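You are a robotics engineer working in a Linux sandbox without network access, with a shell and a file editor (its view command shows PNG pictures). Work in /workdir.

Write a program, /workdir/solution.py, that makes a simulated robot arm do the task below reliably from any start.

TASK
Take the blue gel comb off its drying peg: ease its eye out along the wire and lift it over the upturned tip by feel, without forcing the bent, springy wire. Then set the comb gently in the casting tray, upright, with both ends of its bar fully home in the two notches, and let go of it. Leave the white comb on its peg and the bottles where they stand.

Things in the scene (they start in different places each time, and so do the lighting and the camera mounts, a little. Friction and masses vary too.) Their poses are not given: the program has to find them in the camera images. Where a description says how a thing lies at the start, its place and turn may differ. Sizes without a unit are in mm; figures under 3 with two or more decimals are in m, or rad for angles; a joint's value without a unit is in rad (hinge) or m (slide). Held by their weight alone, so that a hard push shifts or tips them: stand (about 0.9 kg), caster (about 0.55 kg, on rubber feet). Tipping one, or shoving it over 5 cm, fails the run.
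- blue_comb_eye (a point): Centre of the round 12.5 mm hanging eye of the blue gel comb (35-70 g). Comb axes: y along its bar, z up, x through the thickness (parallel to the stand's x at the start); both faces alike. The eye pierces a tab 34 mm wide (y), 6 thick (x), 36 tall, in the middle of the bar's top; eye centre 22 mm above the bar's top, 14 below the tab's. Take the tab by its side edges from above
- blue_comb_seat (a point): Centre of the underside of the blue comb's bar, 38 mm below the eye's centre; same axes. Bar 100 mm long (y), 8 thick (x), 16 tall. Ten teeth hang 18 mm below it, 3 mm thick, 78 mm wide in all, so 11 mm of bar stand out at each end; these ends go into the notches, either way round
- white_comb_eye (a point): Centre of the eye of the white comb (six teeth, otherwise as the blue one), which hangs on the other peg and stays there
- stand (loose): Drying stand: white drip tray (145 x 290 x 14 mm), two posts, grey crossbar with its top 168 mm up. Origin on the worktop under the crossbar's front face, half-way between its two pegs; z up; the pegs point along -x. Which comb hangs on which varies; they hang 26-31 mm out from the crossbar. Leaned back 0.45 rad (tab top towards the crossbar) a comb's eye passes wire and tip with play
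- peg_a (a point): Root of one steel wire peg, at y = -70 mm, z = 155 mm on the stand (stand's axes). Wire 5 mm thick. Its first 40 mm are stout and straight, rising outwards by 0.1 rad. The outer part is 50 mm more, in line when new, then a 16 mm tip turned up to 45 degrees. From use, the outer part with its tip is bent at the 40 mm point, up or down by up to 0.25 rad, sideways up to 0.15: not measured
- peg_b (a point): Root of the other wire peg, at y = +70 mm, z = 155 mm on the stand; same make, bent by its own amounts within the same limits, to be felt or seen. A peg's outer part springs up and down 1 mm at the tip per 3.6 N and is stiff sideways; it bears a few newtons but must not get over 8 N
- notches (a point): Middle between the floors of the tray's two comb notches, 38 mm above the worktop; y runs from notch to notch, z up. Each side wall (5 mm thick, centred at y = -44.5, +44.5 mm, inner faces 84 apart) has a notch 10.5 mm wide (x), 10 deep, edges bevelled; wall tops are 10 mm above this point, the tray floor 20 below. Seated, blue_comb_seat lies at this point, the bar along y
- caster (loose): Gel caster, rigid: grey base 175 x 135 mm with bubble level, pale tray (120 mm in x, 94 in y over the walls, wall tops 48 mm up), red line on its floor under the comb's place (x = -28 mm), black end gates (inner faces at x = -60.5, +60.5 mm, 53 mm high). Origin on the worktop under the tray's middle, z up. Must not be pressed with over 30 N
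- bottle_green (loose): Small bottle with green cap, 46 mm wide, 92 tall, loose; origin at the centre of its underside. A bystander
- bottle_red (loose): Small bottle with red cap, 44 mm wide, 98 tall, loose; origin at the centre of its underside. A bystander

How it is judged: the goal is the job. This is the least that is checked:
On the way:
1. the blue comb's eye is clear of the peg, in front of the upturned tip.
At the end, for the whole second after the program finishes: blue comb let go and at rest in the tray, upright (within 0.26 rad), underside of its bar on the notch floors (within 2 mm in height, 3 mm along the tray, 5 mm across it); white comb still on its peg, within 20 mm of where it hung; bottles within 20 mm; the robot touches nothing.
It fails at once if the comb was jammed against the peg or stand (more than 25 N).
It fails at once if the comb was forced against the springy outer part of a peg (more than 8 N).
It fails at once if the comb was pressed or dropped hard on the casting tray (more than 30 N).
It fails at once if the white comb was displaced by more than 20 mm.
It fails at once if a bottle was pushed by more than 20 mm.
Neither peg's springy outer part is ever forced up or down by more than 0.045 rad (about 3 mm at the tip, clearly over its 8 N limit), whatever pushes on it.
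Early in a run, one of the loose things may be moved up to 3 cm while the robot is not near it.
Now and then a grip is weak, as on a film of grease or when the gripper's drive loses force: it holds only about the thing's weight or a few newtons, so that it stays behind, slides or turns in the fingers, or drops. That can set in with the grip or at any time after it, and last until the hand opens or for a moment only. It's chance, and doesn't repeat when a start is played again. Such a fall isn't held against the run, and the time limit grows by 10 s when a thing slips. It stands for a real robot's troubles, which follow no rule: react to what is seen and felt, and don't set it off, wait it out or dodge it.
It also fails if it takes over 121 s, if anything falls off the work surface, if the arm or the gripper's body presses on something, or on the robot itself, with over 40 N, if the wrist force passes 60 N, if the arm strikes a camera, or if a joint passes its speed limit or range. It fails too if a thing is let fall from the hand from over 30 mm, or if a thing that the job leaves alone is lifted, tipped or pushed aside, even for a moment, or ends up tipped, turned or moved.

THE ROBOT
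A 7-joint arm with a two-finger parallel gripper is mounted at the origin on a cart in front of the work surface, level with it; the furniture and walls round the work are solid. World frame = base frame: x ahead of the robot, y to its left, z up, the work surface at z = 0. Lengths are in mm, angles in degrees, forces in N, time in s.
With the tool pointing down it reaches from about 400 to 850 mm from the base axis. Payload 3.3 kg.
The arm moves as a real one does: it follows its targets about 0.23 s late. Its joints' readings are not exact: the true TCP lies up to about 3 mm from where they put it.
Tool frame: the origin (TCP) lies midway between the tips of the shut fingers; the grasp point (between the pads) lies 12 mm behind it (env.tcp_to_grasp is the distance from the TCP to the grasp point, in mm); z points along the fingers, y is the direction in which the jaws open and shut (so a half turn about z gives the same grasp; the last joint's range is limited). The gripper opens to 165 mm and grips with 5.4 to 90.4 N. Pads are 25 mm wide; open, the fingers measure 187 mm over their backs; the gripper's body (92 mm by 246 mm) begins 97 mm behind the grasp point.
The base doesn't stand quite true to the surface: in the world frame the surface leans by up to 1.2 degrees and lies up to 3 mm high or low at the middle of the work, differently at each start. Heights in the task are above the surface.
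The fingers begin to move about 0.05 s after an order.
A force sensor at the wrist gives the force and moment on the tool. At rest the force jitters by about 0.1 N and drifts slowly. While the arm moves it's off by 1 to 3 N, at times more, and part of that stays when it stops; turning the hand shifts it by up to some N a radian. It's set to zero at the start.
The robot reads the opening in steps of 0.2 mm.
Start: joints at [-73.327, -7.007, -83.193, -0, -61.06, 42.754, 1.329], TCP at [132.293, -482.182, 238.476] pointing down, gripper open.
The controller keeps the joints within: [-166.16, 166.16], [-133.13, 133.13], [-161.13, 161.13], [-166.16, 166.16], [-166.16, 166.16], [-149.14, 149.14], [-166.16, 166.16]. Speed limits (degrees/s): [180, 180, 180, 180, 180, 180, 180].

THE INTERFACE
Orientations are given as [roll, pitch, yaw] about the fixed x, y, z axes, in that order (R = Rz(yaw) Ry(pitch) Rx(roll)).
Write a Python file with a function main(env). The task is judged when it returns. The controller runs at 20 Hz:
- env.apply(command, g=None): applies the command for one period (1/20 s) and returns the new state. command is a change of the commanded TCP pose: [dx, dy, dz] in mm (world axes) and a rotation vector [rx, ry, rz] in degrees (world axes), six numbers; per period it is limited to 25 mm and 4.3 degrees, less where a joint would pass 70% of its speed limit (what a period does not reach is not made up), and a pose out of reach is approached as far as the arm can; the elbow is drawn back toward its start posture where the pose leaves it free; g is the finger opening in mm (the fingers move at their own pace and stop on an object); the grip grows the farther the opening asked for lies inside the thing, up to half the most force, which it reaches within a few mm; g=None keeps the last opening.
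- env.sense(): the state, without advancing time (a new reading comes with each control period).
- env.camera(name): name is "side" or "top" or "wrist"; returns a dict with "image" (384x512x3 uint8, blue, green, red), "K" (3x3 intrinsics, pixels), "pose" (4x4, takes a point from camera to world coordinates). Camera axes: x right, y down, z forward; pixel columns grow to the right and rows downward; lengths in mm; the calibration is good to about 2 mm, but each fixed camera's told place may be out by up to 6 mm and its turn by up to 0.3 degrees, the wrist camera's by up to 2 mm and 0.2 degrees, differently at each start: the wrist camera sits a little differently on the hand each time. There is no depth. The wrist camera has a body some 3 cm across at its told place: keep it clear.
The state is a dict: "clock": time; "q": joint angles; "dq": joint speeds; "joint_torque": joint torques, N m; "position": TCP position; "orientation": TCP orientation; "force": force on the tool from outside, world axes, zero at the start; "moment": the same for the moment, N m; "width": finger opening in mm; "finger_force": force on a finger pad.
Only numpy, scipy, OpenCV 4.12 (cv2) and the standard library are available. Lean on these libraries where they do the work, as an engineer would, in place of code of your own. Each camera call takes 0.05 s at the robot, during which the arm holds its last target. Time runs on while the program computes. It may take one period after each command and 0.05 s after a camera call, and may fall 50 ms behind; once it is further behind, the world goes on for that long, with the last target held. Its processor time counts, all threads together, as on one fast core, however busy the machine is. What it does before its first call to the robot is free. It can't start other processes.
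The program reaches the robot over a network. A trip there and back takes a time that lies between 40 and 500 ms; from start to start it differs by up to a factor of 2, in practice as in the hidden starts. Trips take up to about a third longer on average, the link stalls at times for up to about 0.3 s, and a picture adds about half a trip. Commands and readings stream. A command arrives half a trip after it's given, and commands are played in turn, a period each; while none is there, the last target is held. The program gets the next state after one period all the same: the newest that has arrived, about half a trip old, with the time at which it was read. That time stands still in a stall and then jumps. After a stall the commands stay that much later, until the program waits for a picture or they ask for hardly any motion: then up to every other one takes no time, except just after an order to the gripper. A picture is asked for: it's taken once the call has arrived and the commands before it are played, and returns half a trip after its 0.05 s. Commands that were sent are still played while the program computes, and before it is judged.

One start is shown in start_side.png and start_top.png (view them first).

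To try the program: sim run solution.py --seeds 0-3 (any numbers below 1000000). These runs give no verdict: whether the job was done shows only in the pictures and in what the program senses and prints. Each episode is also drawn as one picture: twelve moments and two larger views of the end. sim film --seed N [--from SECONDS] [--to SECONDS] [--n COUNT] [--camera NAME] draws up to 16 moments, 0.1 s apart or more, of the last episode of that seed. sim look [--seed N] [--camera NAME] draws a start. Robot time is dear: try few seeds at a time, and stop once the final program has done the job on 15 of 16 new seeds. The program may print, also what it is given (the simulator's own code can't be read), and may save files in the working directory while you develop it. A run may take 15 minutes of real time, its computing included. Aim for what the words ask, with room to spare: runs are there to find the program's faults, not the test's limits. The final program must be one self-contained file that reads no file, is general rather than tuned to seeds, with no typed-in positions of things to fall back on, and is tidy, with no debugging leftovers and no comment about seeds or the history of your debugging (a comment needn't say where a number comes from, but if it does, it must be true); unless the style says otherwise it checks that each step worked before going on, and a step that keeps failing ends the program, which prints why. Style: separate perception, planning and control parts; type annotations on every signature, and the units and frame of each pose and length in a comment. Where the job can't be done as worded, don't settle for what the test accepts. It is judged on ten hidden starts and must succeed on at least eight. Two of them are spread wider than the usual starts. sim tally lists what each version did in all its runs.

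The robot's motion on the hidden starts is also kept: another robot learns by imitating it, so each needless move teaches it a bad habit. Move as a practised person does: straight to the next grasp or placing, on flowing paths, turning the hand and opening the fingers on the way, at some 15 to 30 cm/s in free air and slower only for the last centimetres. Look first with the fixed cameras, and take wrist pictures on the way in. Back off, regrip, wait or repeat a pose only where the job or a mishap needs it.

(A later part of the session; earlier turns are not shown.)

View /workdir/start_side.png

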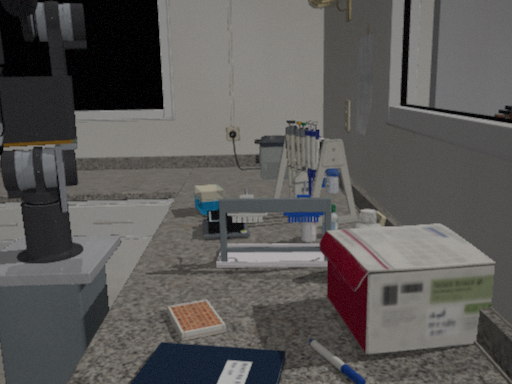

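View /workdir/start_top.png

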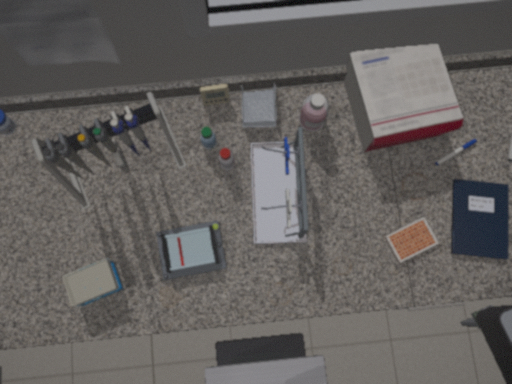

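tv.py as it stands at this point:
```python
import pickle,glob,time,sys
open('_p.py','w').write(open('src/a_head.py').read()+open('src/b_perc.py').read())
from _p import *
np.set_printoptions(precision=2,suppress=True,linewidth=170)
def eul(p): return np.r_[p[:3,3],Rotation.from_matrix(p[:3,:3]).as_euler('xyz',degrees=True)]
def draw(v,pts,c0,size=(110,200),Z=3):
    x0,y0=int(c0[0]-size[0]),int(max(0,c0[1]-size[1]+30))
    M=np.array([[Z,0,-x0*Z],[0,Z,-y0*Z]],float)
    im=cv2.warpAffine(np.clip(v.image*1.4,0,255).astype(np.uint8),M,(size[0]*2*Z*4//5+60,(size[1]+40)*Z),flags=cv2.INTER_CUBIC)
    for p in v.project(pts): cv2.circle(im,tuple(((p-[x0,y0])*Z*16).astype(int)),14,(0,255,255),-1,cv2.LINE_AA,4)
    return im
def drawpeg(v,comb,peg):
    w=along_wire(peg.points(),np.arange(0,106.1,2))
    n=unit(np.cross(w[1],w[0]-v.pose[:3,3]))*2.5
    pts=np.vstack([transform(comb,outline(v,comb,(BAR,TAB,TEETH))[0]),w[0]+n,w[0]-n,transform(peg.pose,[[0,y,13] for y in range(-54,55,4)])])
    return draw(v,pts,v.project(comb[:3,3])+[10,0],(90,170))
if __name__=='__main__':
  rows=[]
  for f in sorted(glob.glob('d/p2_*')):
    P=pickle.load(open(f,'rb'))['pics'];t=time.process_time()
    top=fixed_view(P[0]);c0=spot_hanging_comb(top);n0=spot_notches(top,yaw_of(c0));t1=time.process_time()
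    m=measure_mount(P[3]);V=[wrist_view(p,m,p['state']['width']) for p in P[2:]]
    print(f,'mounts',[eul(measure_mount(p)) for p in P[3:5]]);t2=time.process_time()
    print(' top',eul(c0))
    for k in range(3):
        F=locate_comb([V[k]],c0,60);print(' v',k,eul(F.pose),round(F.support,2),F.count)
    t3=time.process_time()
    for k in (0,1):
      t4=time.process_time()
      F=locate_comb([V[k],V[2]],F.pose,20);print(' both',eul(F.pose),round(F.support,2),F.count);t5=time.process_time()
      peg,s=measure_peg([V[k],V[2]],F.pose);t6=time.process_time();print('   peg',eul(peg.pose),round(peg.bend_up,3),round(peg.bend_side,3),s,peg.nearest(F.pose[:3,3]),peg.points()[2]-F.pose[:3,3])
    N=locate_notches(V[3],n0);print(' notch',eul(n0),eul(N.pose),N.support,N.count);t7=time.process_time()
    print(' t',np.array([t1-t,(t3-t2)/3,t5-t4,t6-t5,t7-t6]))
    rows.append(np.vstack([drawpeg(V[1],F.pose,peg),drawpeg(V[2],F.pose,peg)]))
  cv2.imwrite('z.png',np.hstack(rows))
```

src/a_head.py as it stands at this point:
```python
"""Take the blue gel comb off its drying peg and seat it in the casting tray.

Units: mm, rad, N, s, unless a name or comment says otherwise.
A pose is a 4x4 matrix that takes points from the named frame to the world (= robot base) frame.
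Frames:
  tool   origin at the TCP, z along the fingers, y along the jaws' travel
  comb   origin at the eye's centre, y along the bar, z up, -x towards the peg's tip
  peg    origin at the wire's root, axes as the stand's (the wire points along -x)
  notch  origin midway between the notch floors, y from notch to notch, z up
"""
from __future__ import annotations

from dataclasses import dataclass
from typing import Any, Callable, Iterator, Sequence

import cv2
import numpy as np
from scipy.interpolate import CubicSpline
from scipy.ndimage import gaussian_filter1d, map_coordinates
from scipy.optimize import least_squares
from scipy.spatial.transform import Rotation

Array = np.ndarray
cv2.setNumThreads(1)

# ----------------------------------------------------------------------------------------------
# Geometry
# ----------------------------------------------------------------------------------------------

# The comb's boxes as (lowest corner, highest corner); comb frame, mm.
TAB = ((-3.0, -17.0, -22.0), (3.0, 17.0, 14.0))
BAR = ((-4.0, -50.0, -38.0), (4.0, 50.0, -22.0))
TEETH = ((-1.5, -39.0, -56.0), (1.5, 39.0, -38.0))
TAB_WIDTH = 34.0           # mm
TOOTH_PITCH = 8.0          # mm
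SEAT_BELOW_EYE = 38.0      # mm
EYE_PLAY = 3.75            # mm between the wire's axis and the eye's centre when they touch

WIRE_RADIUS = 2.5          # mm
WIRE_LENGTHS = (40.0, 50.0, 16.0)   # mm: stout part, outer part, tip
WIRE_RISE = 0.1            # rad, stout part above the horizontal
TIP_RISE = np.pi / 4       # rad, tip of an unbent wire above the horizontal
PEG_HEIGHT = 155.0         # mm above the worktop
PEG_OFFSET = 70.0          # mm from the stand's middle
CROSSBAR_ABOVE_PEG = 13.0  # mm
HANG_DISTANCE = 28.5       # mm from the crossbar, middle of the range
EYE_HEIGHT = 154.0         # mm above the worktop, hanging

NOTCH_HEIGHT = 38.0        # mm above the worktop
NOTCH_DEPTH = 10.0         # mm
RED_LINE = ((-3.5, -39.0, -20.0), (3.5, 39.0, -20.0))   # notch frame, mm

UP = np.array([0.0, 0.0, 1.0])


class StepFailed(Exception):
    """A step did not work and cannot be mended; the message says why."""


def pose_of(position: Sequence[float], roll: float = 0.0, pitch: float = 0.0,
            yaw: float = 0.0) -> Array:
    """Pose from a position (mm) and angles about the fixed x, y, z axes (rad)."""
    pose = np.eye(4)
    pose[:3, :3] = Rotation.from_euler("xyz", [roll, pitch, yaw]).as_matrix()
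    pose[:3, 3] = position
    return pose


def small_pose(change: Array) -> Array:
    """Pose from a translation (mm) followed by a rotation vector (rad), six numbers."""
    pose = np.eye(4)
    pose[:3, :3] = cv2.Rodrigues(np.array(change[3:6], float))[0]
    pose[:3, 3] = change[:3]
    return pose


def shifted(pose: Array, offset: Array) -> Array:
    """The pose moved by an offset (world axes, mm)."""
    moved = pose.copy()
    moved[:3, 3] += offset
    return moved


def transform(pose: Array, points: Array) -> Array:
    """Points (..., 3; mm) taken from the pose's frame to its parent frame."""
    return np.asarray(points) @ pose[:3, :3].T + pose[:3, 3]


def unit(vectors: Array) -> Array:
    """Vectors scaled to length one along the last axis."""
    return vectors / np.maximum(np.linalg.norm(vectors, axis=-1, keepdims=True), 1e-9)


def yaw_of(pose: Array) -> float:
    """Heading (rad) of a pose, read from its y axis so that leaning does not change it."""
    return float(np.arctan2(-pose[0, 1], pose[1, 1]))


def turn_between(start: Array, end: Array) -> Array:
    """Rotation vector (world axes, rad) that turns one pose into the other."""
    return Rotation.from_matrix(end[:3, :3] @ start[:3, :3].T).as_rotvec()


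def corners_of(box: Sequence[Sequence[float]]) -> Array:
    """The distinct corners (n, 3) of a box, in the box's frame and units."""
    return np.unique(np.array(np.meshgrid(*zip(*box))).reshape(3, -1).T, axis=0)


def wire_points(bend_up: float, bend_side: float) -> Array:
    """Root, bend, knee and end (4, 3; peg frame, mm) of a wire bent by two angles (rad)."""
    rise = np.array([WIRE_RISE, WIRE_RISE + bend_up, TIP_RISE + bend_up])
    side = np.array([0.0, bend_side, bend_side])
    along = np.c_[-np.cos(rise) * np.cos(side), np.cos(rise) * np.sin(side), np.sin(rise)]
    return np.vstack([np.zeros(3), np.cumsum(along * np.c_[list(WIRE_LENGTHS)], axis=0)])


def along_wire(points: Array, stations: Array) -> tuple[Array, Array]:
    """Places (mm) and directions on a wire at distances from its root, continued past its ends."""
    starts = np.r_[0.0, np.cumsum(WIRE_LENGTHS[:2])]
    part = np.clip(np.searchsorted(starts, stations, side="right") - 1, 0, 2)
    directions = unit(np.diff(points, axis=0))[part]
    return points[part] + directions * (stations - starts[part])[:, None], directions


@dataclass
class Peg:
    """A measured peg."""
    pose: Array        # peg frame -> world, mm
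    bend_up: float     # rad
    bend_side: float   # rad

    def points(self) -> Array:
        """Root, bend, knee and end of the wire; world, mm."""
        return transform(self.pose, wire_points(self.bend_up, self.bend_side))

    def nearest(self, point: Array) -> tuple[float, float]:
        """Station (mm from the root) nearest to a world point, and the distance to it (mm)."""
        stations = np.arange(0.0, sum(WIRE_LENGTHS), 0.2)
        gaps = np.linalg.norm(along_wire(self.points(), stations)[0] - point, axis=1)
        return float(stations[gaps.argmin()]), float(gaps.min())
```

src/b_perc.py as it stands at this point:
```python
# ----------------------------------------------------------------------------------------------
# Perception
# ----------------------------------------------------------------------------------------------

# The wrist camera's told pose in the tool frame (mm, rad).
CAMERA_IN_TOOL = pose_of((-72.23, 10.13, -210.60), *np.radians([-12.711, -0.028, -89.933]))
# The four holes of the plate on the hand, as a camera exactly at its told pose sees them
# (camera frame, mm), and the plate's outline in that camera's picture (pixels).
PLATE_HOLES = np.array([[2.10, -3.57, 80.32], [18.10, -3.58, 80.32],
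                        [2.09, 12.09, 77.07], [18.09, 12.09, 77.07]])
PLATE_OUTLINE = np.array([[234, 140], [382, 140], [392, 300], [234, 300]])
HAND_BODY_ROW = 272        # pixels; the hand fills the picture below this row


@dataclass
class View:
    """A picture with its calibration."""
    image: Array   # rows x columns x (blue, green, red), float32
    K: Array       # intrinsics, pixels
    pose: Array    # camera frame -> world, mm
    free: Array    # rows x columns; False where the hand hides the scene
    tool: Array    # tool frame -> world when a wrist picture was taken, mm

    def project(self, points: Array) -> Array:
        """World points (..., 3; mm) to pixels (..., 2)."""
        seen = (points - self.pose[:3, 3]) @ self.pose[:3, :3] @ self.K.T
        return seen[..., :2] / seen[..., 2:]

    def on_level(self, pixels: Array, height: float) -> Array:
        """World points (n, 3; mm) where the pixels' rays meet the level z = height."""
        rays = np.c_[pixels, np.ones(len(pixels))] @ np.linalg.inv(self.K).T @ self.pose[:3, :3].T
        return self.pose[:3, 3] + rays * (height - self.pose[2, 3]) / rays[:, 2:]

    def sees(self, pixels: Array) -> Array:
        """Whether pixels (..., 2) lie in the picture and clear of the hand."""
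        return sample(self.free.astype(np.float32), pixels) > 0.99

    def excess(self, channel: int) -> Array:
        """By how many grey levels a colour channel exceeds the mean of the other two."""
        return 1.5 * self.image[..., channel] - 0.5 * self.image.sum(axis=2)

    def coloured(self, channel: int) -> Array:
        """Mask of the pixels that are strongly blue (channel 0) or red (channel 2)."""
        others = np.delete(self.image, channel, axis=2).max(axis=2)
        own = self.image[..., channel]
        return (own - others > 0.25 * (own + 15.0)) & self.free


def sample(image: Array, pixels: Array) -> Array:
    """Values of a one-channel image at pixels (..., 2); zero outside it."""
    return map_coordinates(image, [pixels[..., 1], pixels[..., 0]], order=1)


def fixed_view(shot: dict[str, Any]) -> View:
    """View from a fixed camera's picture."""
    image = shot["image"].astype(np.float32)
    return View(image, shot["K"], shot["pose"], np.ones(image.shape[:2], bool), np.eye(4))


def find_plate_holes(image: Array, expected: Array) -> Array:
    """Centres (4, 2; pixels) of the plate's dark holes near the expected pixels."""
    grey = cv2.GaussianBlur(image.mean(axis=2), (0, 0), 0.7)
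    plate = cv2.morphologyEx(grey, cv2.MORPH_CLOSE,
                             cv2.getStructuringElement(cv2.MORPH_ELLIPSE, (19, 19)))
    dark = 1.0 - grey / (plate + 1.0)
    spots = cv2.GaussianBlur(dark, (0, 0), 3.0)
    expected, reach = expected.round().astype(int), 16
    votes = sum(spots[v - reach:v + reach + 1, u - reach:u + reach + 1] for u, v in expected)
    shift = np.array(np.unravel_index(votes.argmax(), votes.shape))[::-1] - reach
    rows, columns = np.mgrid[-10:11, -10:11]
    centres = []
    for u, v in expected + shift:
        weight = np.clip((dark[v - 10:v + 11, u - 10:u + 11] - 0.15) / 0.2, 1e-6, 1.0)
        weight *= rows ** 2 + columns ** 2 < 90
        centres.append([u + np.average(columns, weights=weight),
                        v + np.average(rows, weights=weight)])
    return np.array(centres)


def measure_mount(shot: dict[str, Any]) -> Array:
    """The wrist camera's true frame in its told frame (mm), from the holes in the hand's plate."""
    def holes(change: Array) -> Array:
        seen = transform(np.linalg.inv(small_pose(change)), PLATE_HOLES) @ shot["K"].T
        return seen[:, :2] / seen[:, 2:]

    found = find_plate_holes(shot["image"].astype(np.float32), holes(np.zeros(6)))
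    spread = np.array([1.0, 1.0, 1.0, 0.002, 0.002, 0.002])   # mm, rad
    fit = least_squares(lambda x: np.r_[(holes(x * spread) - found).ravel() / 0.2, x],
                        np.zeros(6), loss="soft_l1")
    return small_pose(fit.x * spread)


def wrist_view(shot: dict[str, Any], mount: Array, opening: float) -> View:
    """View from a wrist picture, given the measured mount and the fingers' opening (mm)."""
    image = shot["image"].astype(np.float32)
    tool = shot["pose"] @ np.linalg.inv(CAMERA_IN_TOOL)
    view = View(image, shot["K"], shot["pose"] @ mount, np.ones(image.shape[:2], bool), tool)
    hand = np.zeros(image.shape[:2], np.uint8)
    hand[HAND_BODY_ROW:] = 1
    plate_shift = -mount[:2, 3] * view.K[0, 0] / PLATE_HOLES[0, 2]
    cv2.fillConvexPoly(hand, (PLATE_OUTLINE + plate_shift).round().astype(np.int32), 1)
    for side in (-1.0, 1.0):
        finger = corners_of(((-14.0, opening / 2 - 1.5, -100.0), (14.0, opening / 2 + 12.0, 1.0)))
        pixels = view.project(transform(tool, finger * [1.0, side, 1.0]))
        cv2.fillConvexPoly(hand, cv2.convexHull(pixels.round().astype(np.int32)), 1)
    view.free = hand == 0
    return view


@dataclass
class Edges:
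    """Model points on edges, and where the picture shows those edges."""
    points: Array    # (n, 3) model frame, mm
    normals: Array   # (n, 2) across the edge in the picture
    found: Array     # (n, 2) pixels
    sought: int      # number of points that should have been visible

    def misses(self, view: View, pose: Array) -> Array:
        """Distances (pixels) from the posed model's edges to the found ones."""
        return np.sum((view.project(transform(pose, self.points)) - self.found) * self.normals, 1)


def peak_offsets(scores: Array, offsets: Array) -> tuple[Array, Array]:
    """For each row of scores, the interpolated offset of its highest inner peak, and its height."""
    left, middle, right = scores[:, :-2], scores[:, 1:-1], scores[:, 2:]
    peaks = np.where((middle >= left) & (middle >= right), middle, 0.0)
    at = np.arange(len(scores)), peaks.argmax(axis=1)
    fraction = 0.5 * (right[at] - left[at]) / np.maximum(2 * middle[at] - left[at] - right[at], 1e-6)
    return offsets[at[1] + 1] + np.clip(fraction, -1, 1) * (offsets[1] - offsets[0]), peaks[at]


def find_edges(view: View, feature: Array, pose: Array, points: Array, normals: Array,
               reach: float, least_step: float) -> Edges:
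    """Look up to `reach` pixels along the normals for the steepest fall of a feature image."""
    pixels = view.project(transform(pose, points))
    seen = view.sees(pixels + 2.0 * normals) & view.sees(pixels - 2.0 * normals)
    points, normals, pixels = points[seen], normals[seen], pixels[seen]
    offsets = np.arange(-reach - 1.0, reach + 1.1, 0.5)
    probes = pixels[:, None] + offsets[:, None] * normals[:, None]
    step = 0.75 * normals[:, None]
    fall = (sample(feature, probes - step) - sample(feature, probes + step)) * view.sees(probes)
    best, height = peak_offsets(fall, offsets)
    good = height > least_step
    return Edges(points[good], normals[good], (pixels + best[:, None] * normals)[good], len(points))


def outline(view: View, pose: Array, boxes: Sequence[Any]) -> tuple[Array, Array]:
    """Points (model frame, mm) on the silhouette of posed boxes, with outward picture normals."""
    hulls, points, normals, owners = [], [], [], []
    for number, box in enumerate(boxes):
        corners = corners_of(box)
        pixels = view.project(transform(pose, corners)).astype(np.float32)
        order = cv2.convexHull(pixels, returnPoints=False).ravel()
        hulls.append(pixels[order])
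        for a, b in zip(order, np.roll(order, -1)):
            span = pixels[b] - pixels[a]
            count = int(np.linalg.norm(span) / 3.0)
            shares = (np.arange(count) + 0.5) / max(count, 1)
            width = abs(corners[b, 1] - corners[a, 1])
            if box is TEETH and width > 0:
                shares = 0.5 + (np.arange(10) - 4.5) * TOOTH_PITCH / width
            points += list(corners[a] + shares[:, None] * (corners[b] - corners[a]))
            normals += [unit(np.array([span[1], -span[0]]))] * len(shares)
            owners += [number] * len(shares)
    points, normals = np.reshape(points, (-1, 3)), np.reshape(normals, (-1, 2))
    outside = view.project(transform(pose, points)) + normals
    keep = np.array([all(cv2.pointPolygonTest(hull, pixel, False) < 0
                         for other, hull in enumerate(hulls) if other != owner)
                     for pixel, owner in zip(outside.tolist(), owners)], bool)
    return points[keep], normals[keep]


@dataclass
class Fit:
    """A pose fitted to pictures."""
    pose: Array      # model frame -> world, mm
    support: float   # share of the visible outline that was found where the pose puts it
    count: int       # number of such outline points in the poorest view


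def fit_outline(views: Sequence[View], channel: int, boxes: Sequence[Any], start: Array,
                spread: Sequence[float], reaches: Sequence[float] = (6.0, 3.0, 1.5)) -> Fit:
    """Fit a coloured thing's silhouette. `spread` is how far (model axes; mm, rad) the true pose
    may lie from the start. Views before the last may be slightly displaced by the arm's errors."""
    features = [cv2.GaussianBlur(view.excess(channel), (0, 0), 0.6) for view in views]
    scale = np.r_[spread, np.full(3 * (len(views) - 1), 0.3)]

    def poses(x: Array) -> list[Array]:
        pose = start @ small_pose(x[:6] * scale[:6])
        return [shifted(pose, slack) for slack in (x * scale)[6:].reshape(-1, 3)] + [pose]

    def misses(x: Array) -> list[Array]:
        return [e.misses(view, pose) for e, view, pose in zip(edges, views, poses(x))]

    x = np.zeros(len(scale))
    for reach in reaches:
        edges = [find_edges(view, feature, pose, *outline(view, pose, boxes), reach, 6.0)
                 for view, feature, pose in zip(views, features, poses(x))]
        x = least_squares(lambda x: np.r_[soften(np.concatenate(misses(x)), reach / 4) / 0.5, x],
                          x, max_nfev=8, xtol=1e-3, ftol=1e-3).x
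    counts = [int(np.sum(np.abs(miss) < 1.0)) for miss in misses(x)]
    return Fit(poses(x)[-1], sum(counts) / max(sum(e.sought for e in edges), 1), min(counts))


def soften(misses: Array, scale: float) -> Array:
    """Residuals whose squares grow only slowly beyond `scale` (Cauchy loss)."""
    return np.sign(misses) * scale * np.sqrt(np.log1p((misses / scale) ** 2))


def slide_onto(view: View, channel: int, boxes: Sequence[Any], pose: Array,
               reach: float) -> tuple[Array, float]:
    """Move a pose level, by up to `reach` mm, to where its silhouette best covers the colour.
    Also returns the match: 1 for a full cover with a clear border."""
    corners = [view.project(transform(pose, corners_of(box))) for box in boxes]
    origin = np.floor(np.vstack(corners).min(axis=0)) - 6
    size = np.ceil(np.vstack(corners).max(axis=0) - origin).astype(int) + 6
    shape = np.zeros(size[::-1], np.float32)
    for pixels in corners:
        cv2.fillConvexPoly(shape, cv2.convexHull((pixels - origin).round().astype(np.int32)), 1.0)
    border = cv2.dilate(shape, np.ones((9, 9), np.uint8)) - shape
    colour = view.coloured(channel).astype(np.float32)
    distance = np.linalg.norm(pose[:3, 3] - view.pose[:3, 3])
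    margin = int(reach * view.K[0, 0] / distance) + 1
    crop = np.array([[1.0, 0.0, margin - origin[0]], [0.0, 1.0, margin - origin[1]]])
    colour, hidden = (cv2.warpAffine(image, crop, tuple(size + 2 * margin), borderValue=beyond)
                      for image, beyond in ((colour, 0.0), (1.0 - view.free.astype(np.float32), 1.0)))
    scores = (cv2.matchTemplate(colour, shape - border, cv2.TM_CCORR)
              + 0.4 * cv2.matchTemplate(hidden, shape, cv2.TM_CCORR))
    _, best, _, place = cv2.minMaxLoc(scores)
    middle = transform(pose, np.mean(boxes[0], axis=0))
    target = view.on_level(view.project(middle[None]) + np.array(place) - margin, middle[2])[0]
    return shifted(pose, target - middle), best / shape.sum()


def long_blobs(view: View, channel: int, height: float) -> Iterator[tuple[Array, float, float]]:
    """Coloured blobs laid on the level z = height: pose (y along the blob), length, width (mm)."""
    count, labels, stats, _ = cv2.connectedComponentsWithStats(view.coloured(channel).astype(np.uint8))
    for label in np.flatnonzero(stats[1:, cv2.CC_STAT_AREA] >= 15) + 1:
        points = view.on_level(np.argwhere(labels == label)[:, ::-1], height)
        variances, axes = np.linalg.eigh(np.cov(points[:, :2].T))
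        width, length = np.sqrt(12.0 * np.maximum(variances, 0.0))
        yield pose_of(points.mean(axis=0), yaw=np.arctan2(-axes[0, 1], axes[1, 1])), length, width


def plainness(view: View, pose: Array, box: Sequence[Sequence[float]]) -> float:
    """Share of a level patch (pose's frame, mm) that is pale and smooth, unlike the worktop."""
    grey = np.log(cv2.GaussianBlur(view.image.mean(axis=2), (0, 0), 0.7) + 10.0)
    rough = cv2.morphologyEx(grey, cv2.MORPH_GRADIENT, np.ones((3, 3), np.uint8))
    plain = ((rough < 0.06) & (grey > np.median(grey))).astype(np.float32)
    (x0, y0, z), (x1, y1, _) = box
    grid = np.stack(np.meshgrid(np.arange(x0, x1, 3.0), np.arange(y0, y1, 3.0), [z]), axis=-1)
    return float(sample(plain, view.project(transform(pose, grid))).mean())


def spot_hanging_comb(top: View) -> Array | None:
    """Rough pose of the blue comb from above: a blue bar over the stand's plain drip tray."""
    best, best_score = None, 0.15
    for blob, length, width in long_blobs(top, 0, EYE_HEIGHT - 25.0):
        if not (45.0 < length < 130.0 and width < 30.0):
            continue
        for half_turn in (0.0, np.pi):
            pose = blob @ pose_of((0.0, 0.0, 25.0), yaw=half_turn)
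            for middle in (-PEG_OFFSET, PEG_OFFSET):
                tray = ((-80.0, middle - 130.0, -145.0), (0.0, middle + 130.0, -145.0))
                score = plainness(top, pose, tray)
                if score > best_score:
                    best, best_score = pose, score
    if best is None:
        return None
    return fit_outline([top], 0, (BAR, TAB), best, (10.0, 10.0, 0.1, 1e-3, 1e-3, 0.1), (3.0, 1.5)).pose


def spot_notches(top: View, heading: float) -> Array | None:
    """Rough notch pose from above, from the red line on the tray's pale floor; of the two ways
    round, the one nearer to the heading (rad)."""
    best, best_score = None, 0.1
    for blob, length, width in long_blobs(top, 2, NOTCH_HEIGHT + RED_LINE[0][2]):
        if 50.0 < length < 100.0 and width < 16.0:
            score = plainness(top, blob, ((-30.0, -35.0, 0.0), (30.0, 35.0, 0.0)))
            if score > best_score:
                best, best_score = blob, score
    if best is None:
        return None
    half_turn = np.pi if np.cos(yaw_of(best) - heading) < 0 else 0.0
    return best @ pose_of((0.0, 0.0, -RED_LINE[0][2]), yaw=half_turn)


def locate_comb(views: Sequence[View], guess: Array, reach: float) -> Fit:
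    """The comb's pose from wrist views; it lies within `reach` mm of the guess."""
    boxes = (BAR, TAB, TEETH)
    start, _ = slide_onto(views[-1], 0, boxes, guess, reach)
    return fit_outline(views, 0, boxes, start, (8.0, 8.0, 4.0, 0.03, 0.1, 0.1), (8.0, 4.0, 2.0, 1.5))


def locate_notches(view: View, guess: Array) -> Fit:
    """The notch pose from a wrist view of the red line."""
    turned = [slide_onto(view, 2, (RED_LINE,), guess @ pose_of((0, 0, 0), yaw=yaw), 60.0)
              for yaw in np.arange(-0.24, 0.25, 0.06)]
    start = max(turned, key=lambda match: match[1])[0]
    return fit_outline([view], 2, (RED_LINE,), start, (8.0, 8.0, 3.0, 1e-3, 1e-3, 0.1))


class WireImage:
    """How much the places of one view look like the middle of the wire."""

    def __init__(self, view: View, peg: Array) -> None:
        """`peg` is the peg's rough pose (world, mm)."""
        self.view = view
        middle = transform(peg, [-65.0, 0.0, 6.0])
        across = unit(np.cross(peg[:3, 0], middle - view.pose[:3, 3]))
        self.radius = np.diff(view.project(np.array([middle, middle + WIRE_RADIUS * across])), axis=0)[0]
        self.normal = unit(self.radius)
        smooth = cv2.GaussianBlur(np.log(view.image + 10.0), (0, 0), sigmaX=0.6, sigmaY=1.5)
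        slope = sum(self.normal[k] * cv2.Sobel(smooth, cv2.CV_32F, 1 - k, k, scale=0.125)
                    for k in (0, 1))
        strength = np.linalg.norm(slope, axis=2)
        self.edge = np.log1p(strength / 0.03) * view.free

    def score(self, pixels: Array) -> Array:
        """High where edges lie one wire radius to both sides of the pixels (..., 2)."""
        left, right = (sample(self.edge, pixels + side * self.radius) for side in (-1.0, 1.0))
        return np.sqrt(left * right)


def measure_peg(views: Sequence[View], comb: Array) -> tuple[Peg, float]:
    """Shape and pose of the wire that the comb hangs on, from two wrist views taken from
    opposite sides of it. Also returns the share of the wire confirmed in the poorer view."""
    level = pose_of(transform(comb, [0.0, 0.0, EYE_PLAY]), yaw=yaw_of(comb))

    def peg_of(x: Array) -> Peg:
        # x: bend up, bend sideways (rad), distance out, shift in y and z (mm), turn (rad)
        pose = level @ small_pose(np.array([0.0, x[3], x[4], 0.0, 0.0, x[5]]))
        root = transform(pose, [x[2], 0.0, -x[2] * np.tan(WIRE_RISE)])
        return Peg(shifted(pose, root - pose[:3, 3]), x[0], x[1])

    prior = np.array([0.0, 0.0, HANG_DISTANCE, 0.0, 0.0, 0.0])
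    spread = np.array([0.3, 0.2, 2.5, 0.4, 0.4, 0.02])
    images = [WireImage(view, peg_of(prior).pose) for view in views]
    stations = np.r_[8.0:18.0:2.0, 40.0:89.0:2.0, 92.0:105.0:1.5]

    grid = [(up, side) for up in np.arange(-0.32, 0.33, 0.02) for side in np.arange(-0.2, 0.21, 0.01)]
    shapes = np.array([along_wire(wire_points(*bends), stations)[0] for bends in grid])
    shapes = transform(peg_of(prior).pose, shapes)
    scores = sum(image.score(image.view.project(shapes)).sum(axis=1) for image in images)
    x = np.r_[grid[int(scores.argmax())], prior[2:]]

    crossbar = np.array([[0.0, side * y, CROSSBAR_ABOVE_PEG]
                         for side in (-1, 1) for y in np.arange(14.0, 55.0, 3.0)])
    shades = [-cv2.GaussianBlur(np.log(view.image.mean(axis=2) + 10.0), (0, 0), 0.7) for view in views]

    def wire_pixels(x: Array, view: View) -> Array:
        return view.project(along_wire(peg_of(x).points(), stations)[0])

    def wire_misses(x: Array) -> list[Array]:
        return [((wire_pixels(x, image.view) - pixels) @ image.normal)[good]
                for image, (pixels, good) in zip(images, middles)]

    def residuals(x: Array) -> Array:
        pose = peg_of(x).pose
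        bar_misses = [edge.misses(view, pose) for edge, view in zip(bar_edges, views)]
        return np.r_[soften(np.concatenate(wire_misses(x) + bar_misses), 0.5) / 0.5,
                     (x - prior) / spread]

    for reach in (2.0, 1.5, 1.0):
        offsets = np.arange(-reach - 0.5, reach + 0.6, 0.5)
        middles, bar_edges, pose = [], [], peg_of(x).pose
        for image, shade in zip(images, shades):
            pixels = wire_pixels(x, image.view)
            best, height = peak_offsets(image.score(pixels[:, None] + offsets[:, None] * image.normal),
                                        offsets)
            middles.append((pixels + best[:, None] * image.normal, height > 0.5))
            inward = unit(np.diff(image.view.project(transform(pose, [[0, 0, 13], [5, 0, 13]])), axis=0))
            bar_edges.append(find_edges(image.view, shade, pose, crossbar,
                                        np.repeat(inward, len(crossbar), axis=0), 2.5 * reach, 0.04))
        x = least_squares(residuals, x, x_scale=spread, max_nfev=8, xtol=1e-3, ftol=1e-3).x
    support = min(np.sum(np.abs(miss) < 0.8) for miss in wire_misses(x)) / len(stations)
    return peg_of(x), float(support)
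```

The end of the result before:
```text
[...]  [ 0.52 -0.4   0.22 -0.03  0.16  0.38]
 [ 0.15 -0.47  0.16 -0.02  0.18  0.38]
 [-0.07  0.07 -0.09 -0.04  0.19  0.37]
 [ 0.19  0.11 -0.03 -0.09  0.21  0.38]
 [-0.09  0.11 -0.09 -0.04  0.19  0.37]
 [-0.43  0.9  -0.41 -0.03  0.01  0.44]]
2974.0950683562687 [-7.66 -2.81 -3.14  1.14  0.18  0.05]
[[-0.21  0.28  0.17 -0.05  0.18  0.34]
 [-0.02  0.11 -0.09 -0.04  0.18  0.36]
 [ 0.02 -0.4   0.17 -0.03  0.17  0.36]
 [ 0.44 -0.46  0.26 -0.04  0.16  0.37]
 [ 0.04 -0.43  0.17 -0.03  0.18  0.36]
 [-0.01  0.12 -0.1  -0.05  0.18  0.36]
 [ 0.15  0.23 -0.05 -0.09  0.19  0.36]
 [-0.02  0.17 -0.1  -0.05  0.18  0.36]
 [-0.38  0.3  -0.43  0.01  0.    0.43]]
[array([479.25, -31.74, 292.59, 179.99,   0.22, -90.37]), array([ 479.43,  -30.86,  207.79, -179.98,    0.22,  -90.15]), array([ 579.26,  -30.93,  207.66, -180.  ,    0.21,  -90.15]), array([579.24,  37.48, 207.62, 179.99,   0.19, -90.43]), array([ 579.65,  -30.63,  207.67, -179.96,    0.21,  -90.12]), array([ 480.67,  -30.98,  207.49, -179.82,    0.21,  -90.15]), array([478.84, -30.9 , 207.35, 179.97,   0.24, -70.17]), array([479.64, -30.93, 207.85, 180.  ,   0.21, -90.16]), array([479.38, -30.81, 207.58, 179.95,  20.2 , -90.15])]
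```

```bash
cd /workdir; python3 - <<'E'
s=open('src/b_perc.py').read()
a=s.index('@dataclass\nclass Fit:');b=s.index('def soften(')
s=s[:a]+'''@dataclass
class Fit:
    """A pose fitted to pictures."""
    pose: Array      # model frame -> world, mm
    support: float   # share of the visible outline that was found where the pose puts it
    count: int       # number of such outline points in the poorest view
    twist: float     # rad by which the hand is turned about its z beyond what the views say


def fit_outline(views: Sequence[View], channel: int, boxes: Sequence[Any], start: Array,
                spread: Sequence[float], reaches: Sequence[float] = (6.0, 3.0, 1.5),
                twist_spread: float = 0.0) -> Fit:
    """Fit a coloured thing's silhouette, searching the given reaches (pixels) in turn. `spread`
    is how far (model axes; mm, rad) the pose may lie from the start, `twist_spread` (rad) how far
    the hand's turn may be misread."""
    scale = np.r_[spread, twist_spread]

    def misses(x: Array) -> list[Array]:
        pose = start @ small_pose(x * scale)
        return [e.misses(view.twisted(x[6] * twist_spread), pose) for e, view in zip(edges, views)]

    x = np.zeros(len(scale))
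    for reach in reaches:
        pose, edges = start @ small_pose(x * scale), []
        for view in views:
            view = view.twisted(x[6] * twist_spread)
            feature = view.excess(channel) if reach > 2.0 else view.cover(channel)
            edges.append(find_edges(view, feature, pose, *outline(view, pose, boxes), reach, 6.0))
        x = least_squares(lambda x: np.r_[soften(np.concatenate(misses(x)), reach / 4) / 0.5, x],
                          x, max_nfev=8, xtol=1e-3, ftol=1e-3).x
    counts = [int(np.sum(np.abs(miss) < 1.0)) for miss in misses(x)]
    return Fit(start @ small_pose(x * scale), sum(counts) / max(sum(e.sought for e in edges), 1),
               min(counts), x[6] * twist_spread)


'''+s[b:]
s=s.replace('''    def excess(self, channel: int) -> Array:
        """By how many grey levels a colour channel exceeds the mean of the other two."""
        return 1.5 * self.image[..., channel] - 0.5 * self.image.sum(axis=2)
''','''    def twisted(self, angle: float) -> View:
        """The same picture, taken with the hand turned about its z by an angle (rad)."""
        tool = self.tool @ small_pose(np.array([0.0, 0.0, 0.0, 0.0, 0.0, angle]))
        return View(self.image, self.K, tool @ np.linalg.inv(self.tool) @ self.pose, self.free, tool)

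    def excess(self, channel: int) -> Array:
        """By how many grey levels blue (channel 0) or red (2) exceeds the other two colours."""
        weights = np.where(np.arange(3) == channel, 1.0, -0.5).astype(np.float32)
        return cv2.GaussianBlur(self.image @ weights, (0, 0), 0.6)

    def cover(self, channel: int) -> Array:
        """Grey levels that are high and even on a blue (channel 0) or red (2) thing, lit or not."""
        return cv2.GaussianBlur(0.2 * self.image[..., channel] - self.image[..., 2 - channel], (0, 0), 0.6)
''')
s=s.replace('''def locate_comb(views: Sequence[View], guess: Array, reach: float) -> Fit:
    """The comb's pose from wrist views; it lies within `reach` mm of the guess."""
    boxes = (BAR, TAB, TEETH)
    start, _ = slide_onto(views[-1], 0, boxes, guess, reach)
    return fit_outline(views, 0, boxes, start, (8.0, 8.0, 4.0, 0.03, 0.1, 0.1), (8.0, 4.0, 2.0, 1.5))
''','''def locate_comb(views: Sequence[View], guess: Array, reach: float, twist_spread: float = 0.0) -> Fit:
    """The comb's pose from wrist views; it lies within `reach` mm of the guess."""
    start, _ = slide_onto(views[-1], 0, COMB, guess, reach)
    return fit_outline(views, 0, COMB, start, (8.0, 8.0, 4.0, 0.03, 0.1, 0.1),
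                       (10.0, 5.0, 3.0, 2.0, 1.5), twist_spread)
''')
s=s.replace('(8.0, 8.0, 3.0, 1e-3, 1e-3, 0.1))','(8.0, 8.0, 5.0, 1e-3, 1e-3, 0.1), (6.0, 3.0, 2.0, 1.5))').replace("1e-3, 1e-3, 0.1), (3.0, 1.5)).pose","1e-3, 1e-3, 0.1), (3.0, 2.5)).pose")
open('src/b_perc.py','w').write(s)
s=open('src/a_head.py').read()
s=s.replace('TAB_WIDTH =','COMB = (BAR, TAB, TEETH)\nTAB_WIDTH =');open('src/a_head.py','w').write(s)
s=open('tv.py').read()
s=s.replace("F=locate_comb([V[k],V[2]],F.pose,20);","F=locate_comb([V[k],V[2]],F.pose,20,0.02);V=[v.twisted(F.twist) for v in V];print('tw',np.degrees(F.twist),end='');")
open('tv.py','w').write(s)
E
OMP_NUM_THREADS=1 python3 tv.py
```

View /workdir/z.png

```text
d/p2_2132045.pkl mounts [array([-0.94, -1.06,  0.22,  0.02,  0.  ,  0.08]), array([-0.94, -1.06,  0.19,  0.02,  0.  ,  0.09])]
 top [ 635.71 -120.52  154.     -0.      0.   -104.31]
 v 0 [ 633.06 -120.03  149.96   -0.93    3.49 -104.56] 0.96 91
 v 1 [ 632.66 -120.05  150.25   -0.77    3.47 -104.66] 0.91 88
 v 2 [ 630.54 -117.21  151.66    0.04    3.39 -104.33] 0.96 107
tw -0.6657746007762912 both [ 630.47 -117.64  153.3     0.2     3.29 -103.74] 0.88 80
   peg [ 624.04 -144.25  155.32    0.      0.   -103.67] 0.234 -0.062 0.6666666666666666 (27.0, 4.746137613847235) [11.3  58.57 22.39]
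tw -0.023127274082701342 both [ 630.42 -117.67  153.21    0.18    3.28 -103.79] 0.89 83
   peg [ 623.94 -144.32  155.      0.      0.   -103.63] 0.248 -0.057 0.7435897435897436 (27.200000000000003, 4.521819886710907) [11.36 58.26 22.84]
 notch [ 472.8   191.99   38.      0.      0.   -107.93] [ 470.44  176.58   49.83   -0.     -0.   -107.64] 1.0 76
 t [0.09 0.04 0.05 0.12 0.11]
d/p2_2132297.pkl mounts [array([ 1.14, -0.77, -0.19,  0.01,  0.01,  0.03]), array([ 1.14, -0.77, -0.18,  0.01,  0.01,  0.04])]
 top [503.88 -85.92 154.     0.     0.   -77.03]
 v 0 [513.26 -94.55 150.58  -1.18   3.22 -77.94] 0.96 92
 v 1 [513.07 -94.61 151.19  -1.51   3.34 -78.03] 0.95 87
 v 2 [509.28 -92.95 152.    -0.28   3.14 -77.66] 0.91 59
tw -0.7433172867333208 both [509.57 -93.08 154.27  -0.12   2.99 -77.07] 0.92 60
   peg [ 516.25 -120.95  156.12    0.      0.    -76.94] -0.068 -0.095 0.9743589743589743 (28.400000000000002, 4.7080197571545925) [-18.17  58.29   7.44]
tw -0.020777719444732386 both [509.55 -93.1  154.23  -0.11   3.07 -77.06] 0.9 60
   peg [ 516.26 -120.89  156.09    0.      0.    -76.86] -0.065 -0.093 0.8205128205128205 (28.200000000000003, 4.712137097385442) [-18.19  58.36   7.58]
 notch [518.45 242.42  38.     0.     0.   -81.23] [544.39 227.61  45.72  -0.    -0.   -80.85] 1.0 76
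 t [0.06 0.04 0.05 0.11 0.11]
d/p2_2132464.pkl mounts [array([-0.81, -0.31,  1.36,  0.01, -0.01,  0.05]), array([-0.83, -0.32,  1.34,  0.01, -0.  ,  0.06])]
 top [610.29 -98.9  154.    -0.     0.   -94.  ]
 v 0 [611.03 -96.91 150.84  -1.     3.14 -94.42] 0.95 92
 v 1 [610.95 -97.   150.46  -1.01   3.1  -94.32] 0.95 91
 v 2 [607.7  -94.68 152.    -0.47   3.27 -94.03] 0.96 100
tw -0.65121104549274 both [608.01 -94.96 154.71  -0.25   3.03 -93.58] 0.94 90
   peg [ 606.21 -126.36  155.4     0.      0.    -93.35] 0.133 0.07 0.5897435897435898 (31.200000000000003, 3.8299322030502707) [ 6.75 56.59 16.21]
tw -0.015995377284574237 both [607.95 -94.99 154.57  -0.26   3.04 -93.53] 0.94 88
   peg [ 606.27 -126.28  155.65    0.      0.    -93.31] 0.112 0.065 0.5641025641025641 (31.0, 4.203548566421196) [ 6.59 56.96 15.59]
 notch [453.81 203.78  38.     0.     0.   -86.97] [476.05 204.36  49.54  -0.     0.   -85.43] 1.0 78
 t [0.06 0.04 0.05 0.11 0.1 ]
d/p2_2132657.pkl mounts [array([ 0.99, -0.82, -1.53,  0.02,  0.02,  0.04]), array([ 0.97, -0.84, -1.59,  0.02,  0.01, -0.02])]
 top [ 383.65 -245.08  154.     -0.      0.    -78.87]
 v 0 [ 389.63 -248.57  150.53   -0.69    2.98  -79.81] 0.98 94
 v 1 [ 389.55 -248.63  150.92   -0.77    3.02  -79.79] 0.98 94
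 v 2 [ 386.15 -246.    154.65   -0.12    3.53  -79.24] 0.97 87
tw -0.8999780030202466 both [ 385.92 -246.77  155.08   -0.25    3.05  -78.95] 0.91 80
   peg [ 391.86 -275.08  157.36    0.      0.    -78.58] -0.018 0.051 1.0 (28.6, 5.158550813930463) [-9.29 59.99 10.38]
tw -0.026152801404472122 both [ 385.94 -246.76  155.23   -0.26    3.07  -78.84] 0.93 82
   peg [ 391.85 -275.03  157.47    0.      0.    -78.57] -0.02 0.051 1.0 (28.6, 5.114754887978381) [-9.37 60.03 10.21]
 notch [431.72 166.94  38.     0.     0.   -98.06] [436.71 146.66  48.99   0.    -0.   -97.25] 1.0 76
 t [0.06 0.03 0.05 0.11 0.1 ]
d/p2_2132823.pkl mounts [array([-0.58, -1.22, -0.98,  0.01, -0.01, -0.04]), array([-0.58, -1.22, -0.97,  0.01, -0.01, -0.04])]
 top [ 386.03 -198.54  154.      0.      0.   -103.62]
 v 0 [ 398.25 -199.86  146.45    0.2     2.43 -104.08] 0.91 87
 v 1 [ 398.39 -200.87  146.47    0.15    2.7  -104.  ] 0.98 94
 v 2 [ 395.44 -197.67  147.68    0.89    2.96 -104.37] 0.96 97
tw -0.4812582167108869 both [ 395.59 -197.71  149.9     1.16    2.74 -103.91] 0.88 80
   peg [ 389.41 -223.47  152.31    0.      0.   -103.73] -0.162 0.124 0.7948717948717948 (26.200000000000003, 5.039570262268225) [21.03 59.54  3.31]
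tw -0.27431445253230136 both [ 395.48 -197.84  150.33    1.19    2.74 -103.45] 0.93 88
   peg [ 389.4  -223.54  152.89    0.      0.   -103.54] -0.159 0.122 0.8717948717948718 (26.0, 5.192840447416436) [20.77 59.73  3.63]
 notch [459.87 262.88  38.     0.     0.   -72.75] [464.42 293.7   40.2   -0.     0.   -72.15] 1.0 76
 t [0.08 0.03 0.05 0.11 0.1 ]
```

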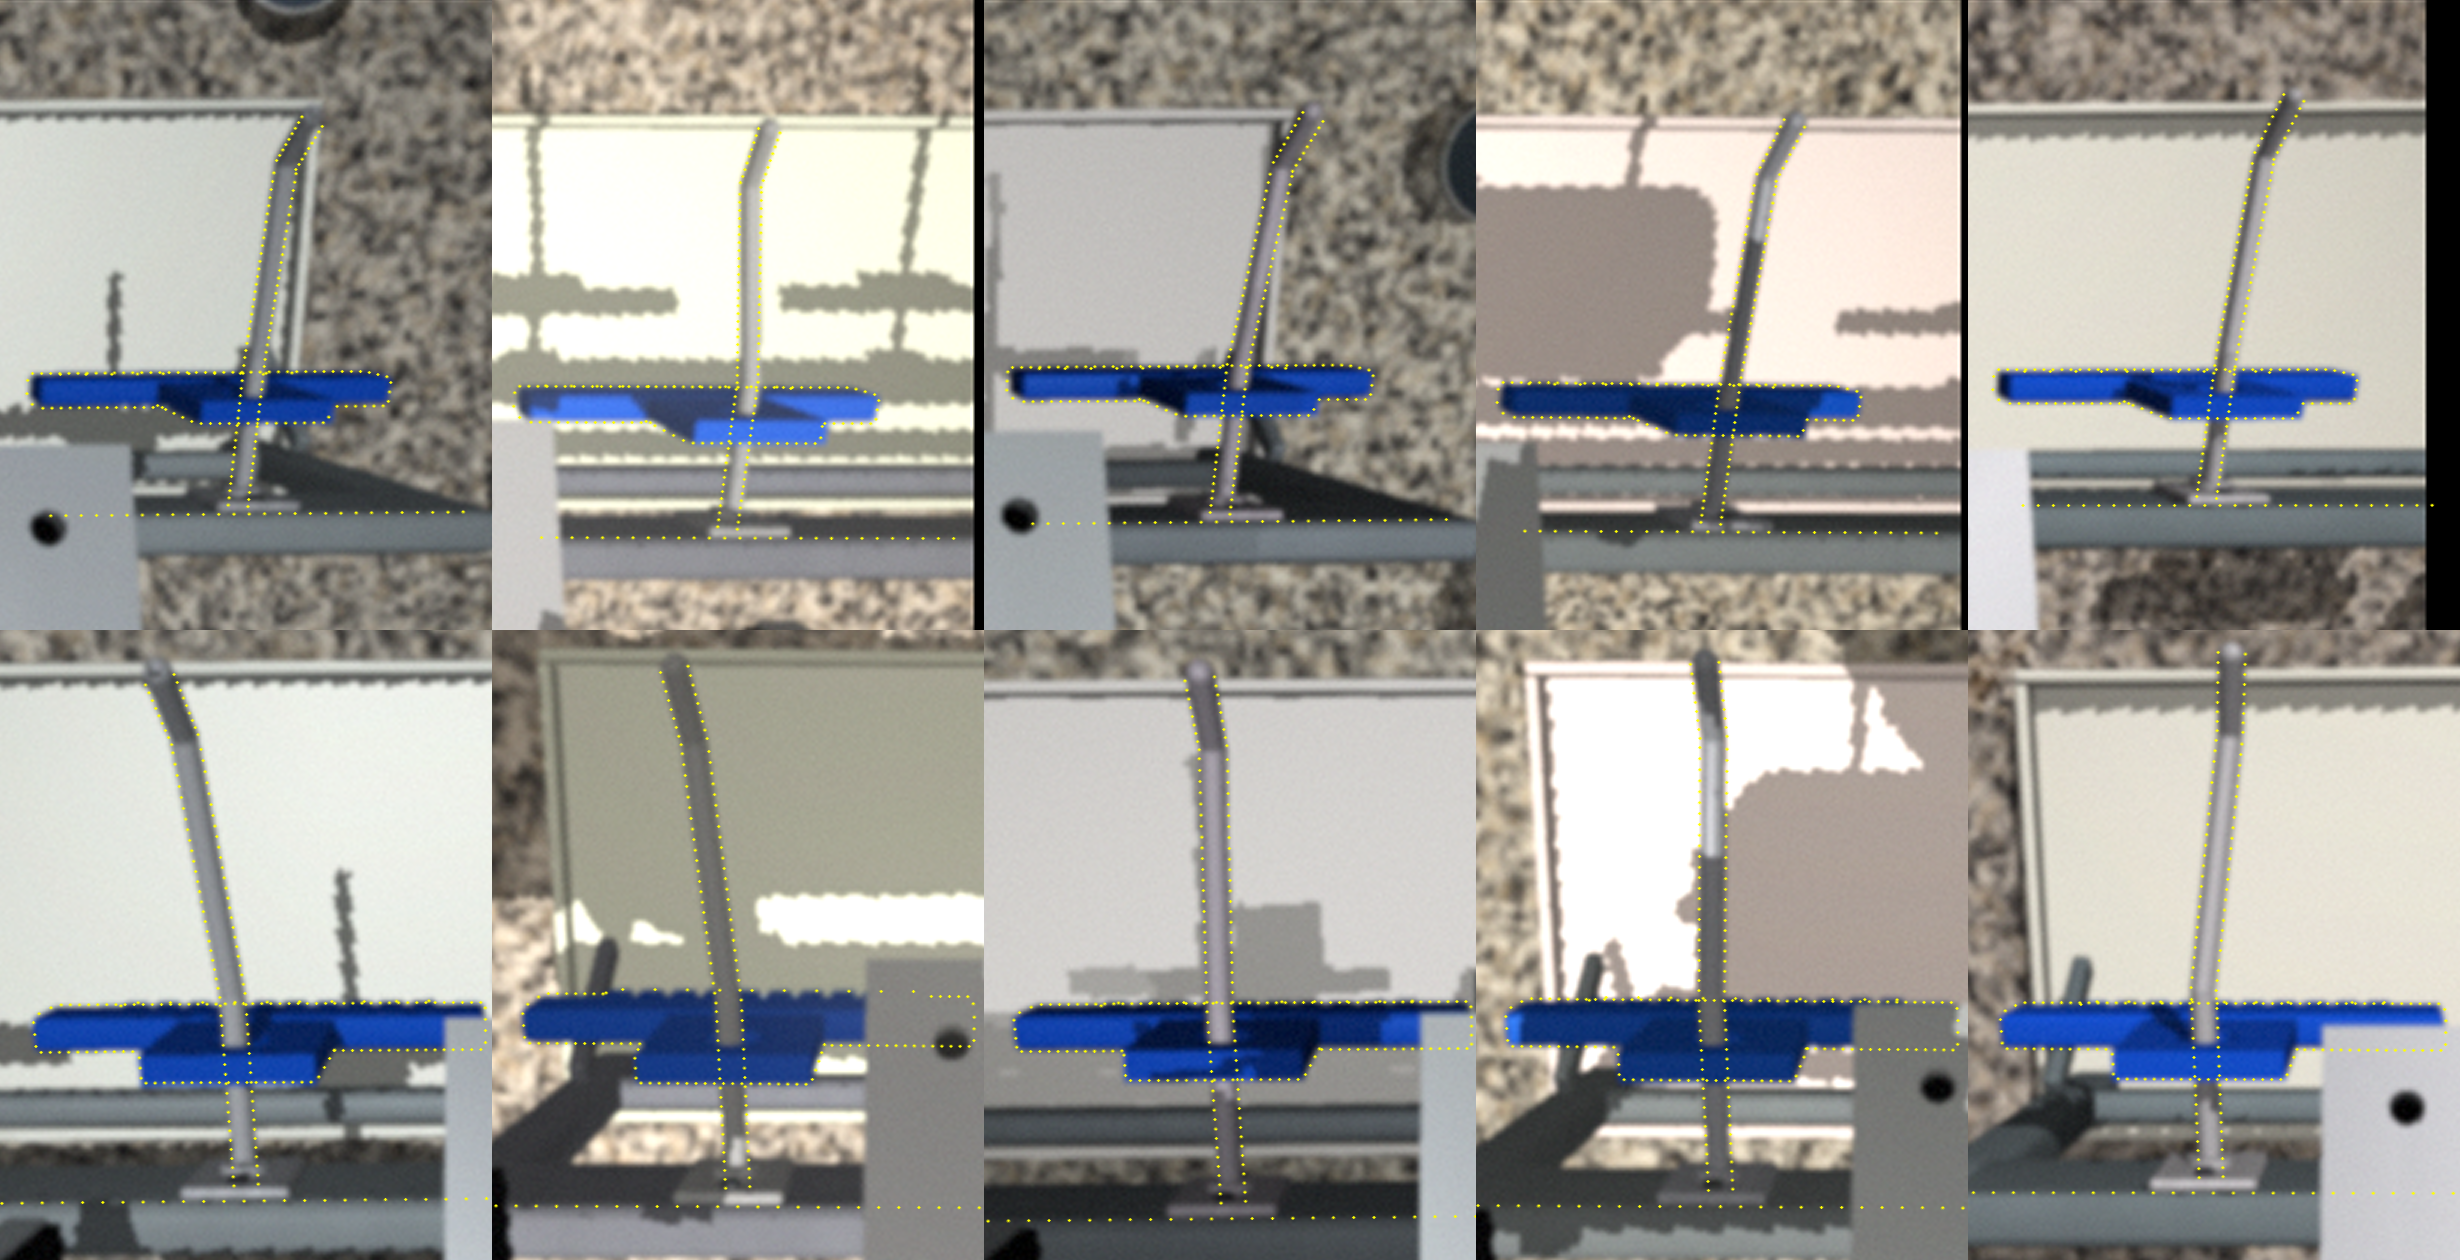

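```bash
cd /workdir; python3 - <<'E'
s=open('src/b_perc.py').read()
s=s.replace('''        smooth = cv2.GaussianBlur(np.log(view.image + 10.0), (0, 0), sigmaX=0.6, sigmaY=1.5)
''','''        smooth = cv2.GaussianBlur(view.image, (0, 0), sigmaX=0.5, sigmaY=1.5)
''').replace('''        strength = np.linalg.norm(slope, axis=2)
''','''        strength = np.linalg.norm(slope, axis=2) / view.image[view.free].mean()
''')
s=s.replace('''        # x: bend up, bend sideways (rad), distance out, shift in y and z (mm), turn (rad)
''','''        # x: bend up, bend sideways (rad), distance out, shift in y and z (mm), turn (rad), and
        # for each view how far the wire's shading seems to displace it (pixels)
''')
s=s.replace("HANG_DISTANCE, 0.0, 0.0, 0.0])","HANG_DISTANCE, 0.0, 0.0, 0.0, 0.0, 0.0])").replace("[0.3, 0.2, 2.5, 0.4, 0.4, 0.02]","[0.3, 0.2, 2.5, 0.15, 0.15, 0.01, 0.3, 0.3]")
s=s.replace('''@ image.normal)[good]
                for image, (pixels, good) in zip(images, middles)]''','''@ image.normal + bias)[good]
                for image, (pixels, good), bias in zip(images, middles, x[6:])]''')
s=s.replace("for reach in (2.0, 1.5, 1.0):","for reach in (2.0, 1.5, 1.5):")
open('src/b_perc.py','w').write(s)
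E
OMP_NUM_THREADS=1 python3 tv.py | grep peg
python3 -c "
import pickle,glob,numpy as np
d=pickle.load(open(sorted(glob.glob('d/p2_*'))[1],'rb'));print([(round(l[2]['clock'],2),round(l[2]['width'])) for l in d['log'] if 34.5<l[2]['width']<165])
d=pickle.load(open('d/p3.pkl','rb'));L=d['log']
for l in L[135:175]: print(round(l[2]['clock'],2),l[0].round(1),l[2]['position'].round(2),np.abs(l[2]['dq']).max().round(2))
"
```

```text
   peg [ 623.99 -144.41  154.43    0.      0.   -103.7 ] 0.227 -0.062 0.7948717948717948 (27.200000000000003, 3.8766611586991684) [11.28 58.5  21.2 ]
   peg [ 623.91 -144.45  154.31    0.      0.   -103.68] 0.239 -0.059 0.7692307692307693 (27.400000000000002, 3.8443643540276873) [11.34 58.28 21.73]
   peg [ 516.24 -121.2   155.21    0.      0.    -76.91] -0.077 -0.094 0.9743589743589743 (28.6, 3.8238121352505137) [-18.19  58.05   6.06]
   peg [ 516.24 -121.18  155.18    0.      0.    -76.84] -0.076 -0.093 0.9230769230769231 (28.6, 3.8254774634733573) [-18.21  58.09   6.16]
   peg [ 606.23 -126.36  155.39    0.      0.    -93.39] 0.081 0.058 0.6153846153846154 (31.200000000000003, 3.820544822185508) [ 6.33 57.18 13.66]
   peg [ 606.18 -126.38  155.24    0.      0.    -93.31] 0.109 0.067 0.5897435897435898 (31.200000000000003, 3.80027831034986) [ 6.6  56.88 15.04]
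   peg [ 391.87 -275.42  156.05    0.      0.    -78.48] -0.026 0.055 1.0 (29.0, 3.8846063088650356) [-9.25 59.69  8.64]
   peg [ 391.86 -275.34  156.22    0.      0.    -78.51] -0.028 0.053 1.0 (29.0, 3.893434501909896) [-9.33 59.76  8.57]
   peg [ 389.36 -223.72  151.11    0.      0.   -103.64] -0.177 0.126 0.8461538461538461 (26.400000000000002, 3.8761540842163615) [20.9  59.25  1.38]
   peg [ 389.34 -223.82  151.56    0.      0.   -103.45] -0.168 0.125 0.9230769230769231 (26.400000000000002, 3.89112648258317) [20.67 59.42  1.83]
[(9.94, 160), (10.0, 147), (10.06, 132), (10.11, 119), (10.16, 106), (10.21, 93), (10.26, 80), (10.31, 66), (10.31, 66), (10.34, 58), (10.39, 44), (10.5, 35)]
7.27 [480. -30. 205.] [479.5  -30.73 217.94] 10.58
7.3 [480. -30. 205.] [479.48 -30.73 215.41] 8.22
7.35 [480. -30. 205.] [479.53 -30.73 212.77] 5.39
7.41 [480. -30. 205.] [479.62 -30.73 210.89] 3.47
7.46 [480. -30. 205.] [479.68 -30.74 209.91] 2.22
7.49 [480. -30. 205.] [479.69 -30.74 209.46] 1.86
7.54 [480. -30. 205.] [479.7  -30.74 208.99] 1.3
8.18 [482.3 -30.  205. ] [479.37 -30.88 207.68] 0.15
8.23 [488.7 -30.  205. ] [479.36 -30.88 207.67] 0.13
8.28 [498.3 -30.  205. ] [479.36 -30.88 207.67] 0.15
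8.31 [510.1 -30.  205. ] [479.36 -30.88 207.67] 0.13
8.36 [523.2 -30.  205. ] [479.36 -30.88 207.66] 0.12
8.44 [536.8 -30.  205. ] [479.35 -30.88 207.66] 0.09
8.48 [549.9 -30.  205. ] [479.35 -30.88 207.66] 0.11
8.53 [561.7 -30.  205. ] [479.35 -30.88 207.66] 0.19
8.57 [571.3 -30.  205. ] [479.36 -30.88 207.66] 0.18
8.64 [577.7 -30.  205. ] [479.57 -30.9  207.57] 2.69
8.68 [580. -30. 205.] [479.41 -30.89 207.18] 6.87
8.73 [580. -30. 205.] [482.3  -30.9  206.91] 13.0
8.79 [580. -30. 205.] [489.81 -30.95 207.2 ] 19.97
8.84 [580. -30. 205.] [498.19 -30.99 207.51] 25.01
8.89 [580. -30. 205.] [507.93 -31.02 207.71] 28.99
8.94 [580. -30. 205.] [518.78 -31.05 207.84] 31.29
8.99 [580. -30. 205.] [530.2  -31.08 207.87] 31.63
9.04 [580. -30. 205.] [542.12 -31.14 207.77] 29.8
9.09 [580. -30. 205.] [553.25 -31.19 207.62] 25.6
9.14 [580. -30. 205.] [561.33 -31.2  207.34] 20.05
9.18 [580. -30. 205.] [565.49 -31.19 207.11] 16.49
9.21 [580. -30. 205.] [568.71 -31.18 206.95] 12.93
9.26 [580. -30. 205.] [572.05 -31.14 206.86] 9.0
9.34 [580. -30. 205.] [575.42 -31.07 207.05] 4.86
9.38 [580. -30. 205.] [576.48 -31.04 207.21] 3.62
9.43 [580. -30. 205.] [577.38 -31.01 207.39] 2.48
9.47 [580. -30. 205.] [577.82 -31.   207.49] 1.81
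10.16 [580. -28. 205.] [579.33 -30.94 207.59] 0.13
10.22 [580.  -22.7 205. ] [579.33 -30.94 207.59] 0.12
10.26 [580.  -14.9 205. ] [579.34 -30.94 207.58] 0.16
10.31 [580.   -5.4 205. ] [579.34 -30.94 207.58] 0.12
10.36 [580.   5. 205.] [579.34 -30.94 207.58] 0.1
10.41 [580.   15.4 205. ] [579.34 -30.94 207.58] 0.26
```

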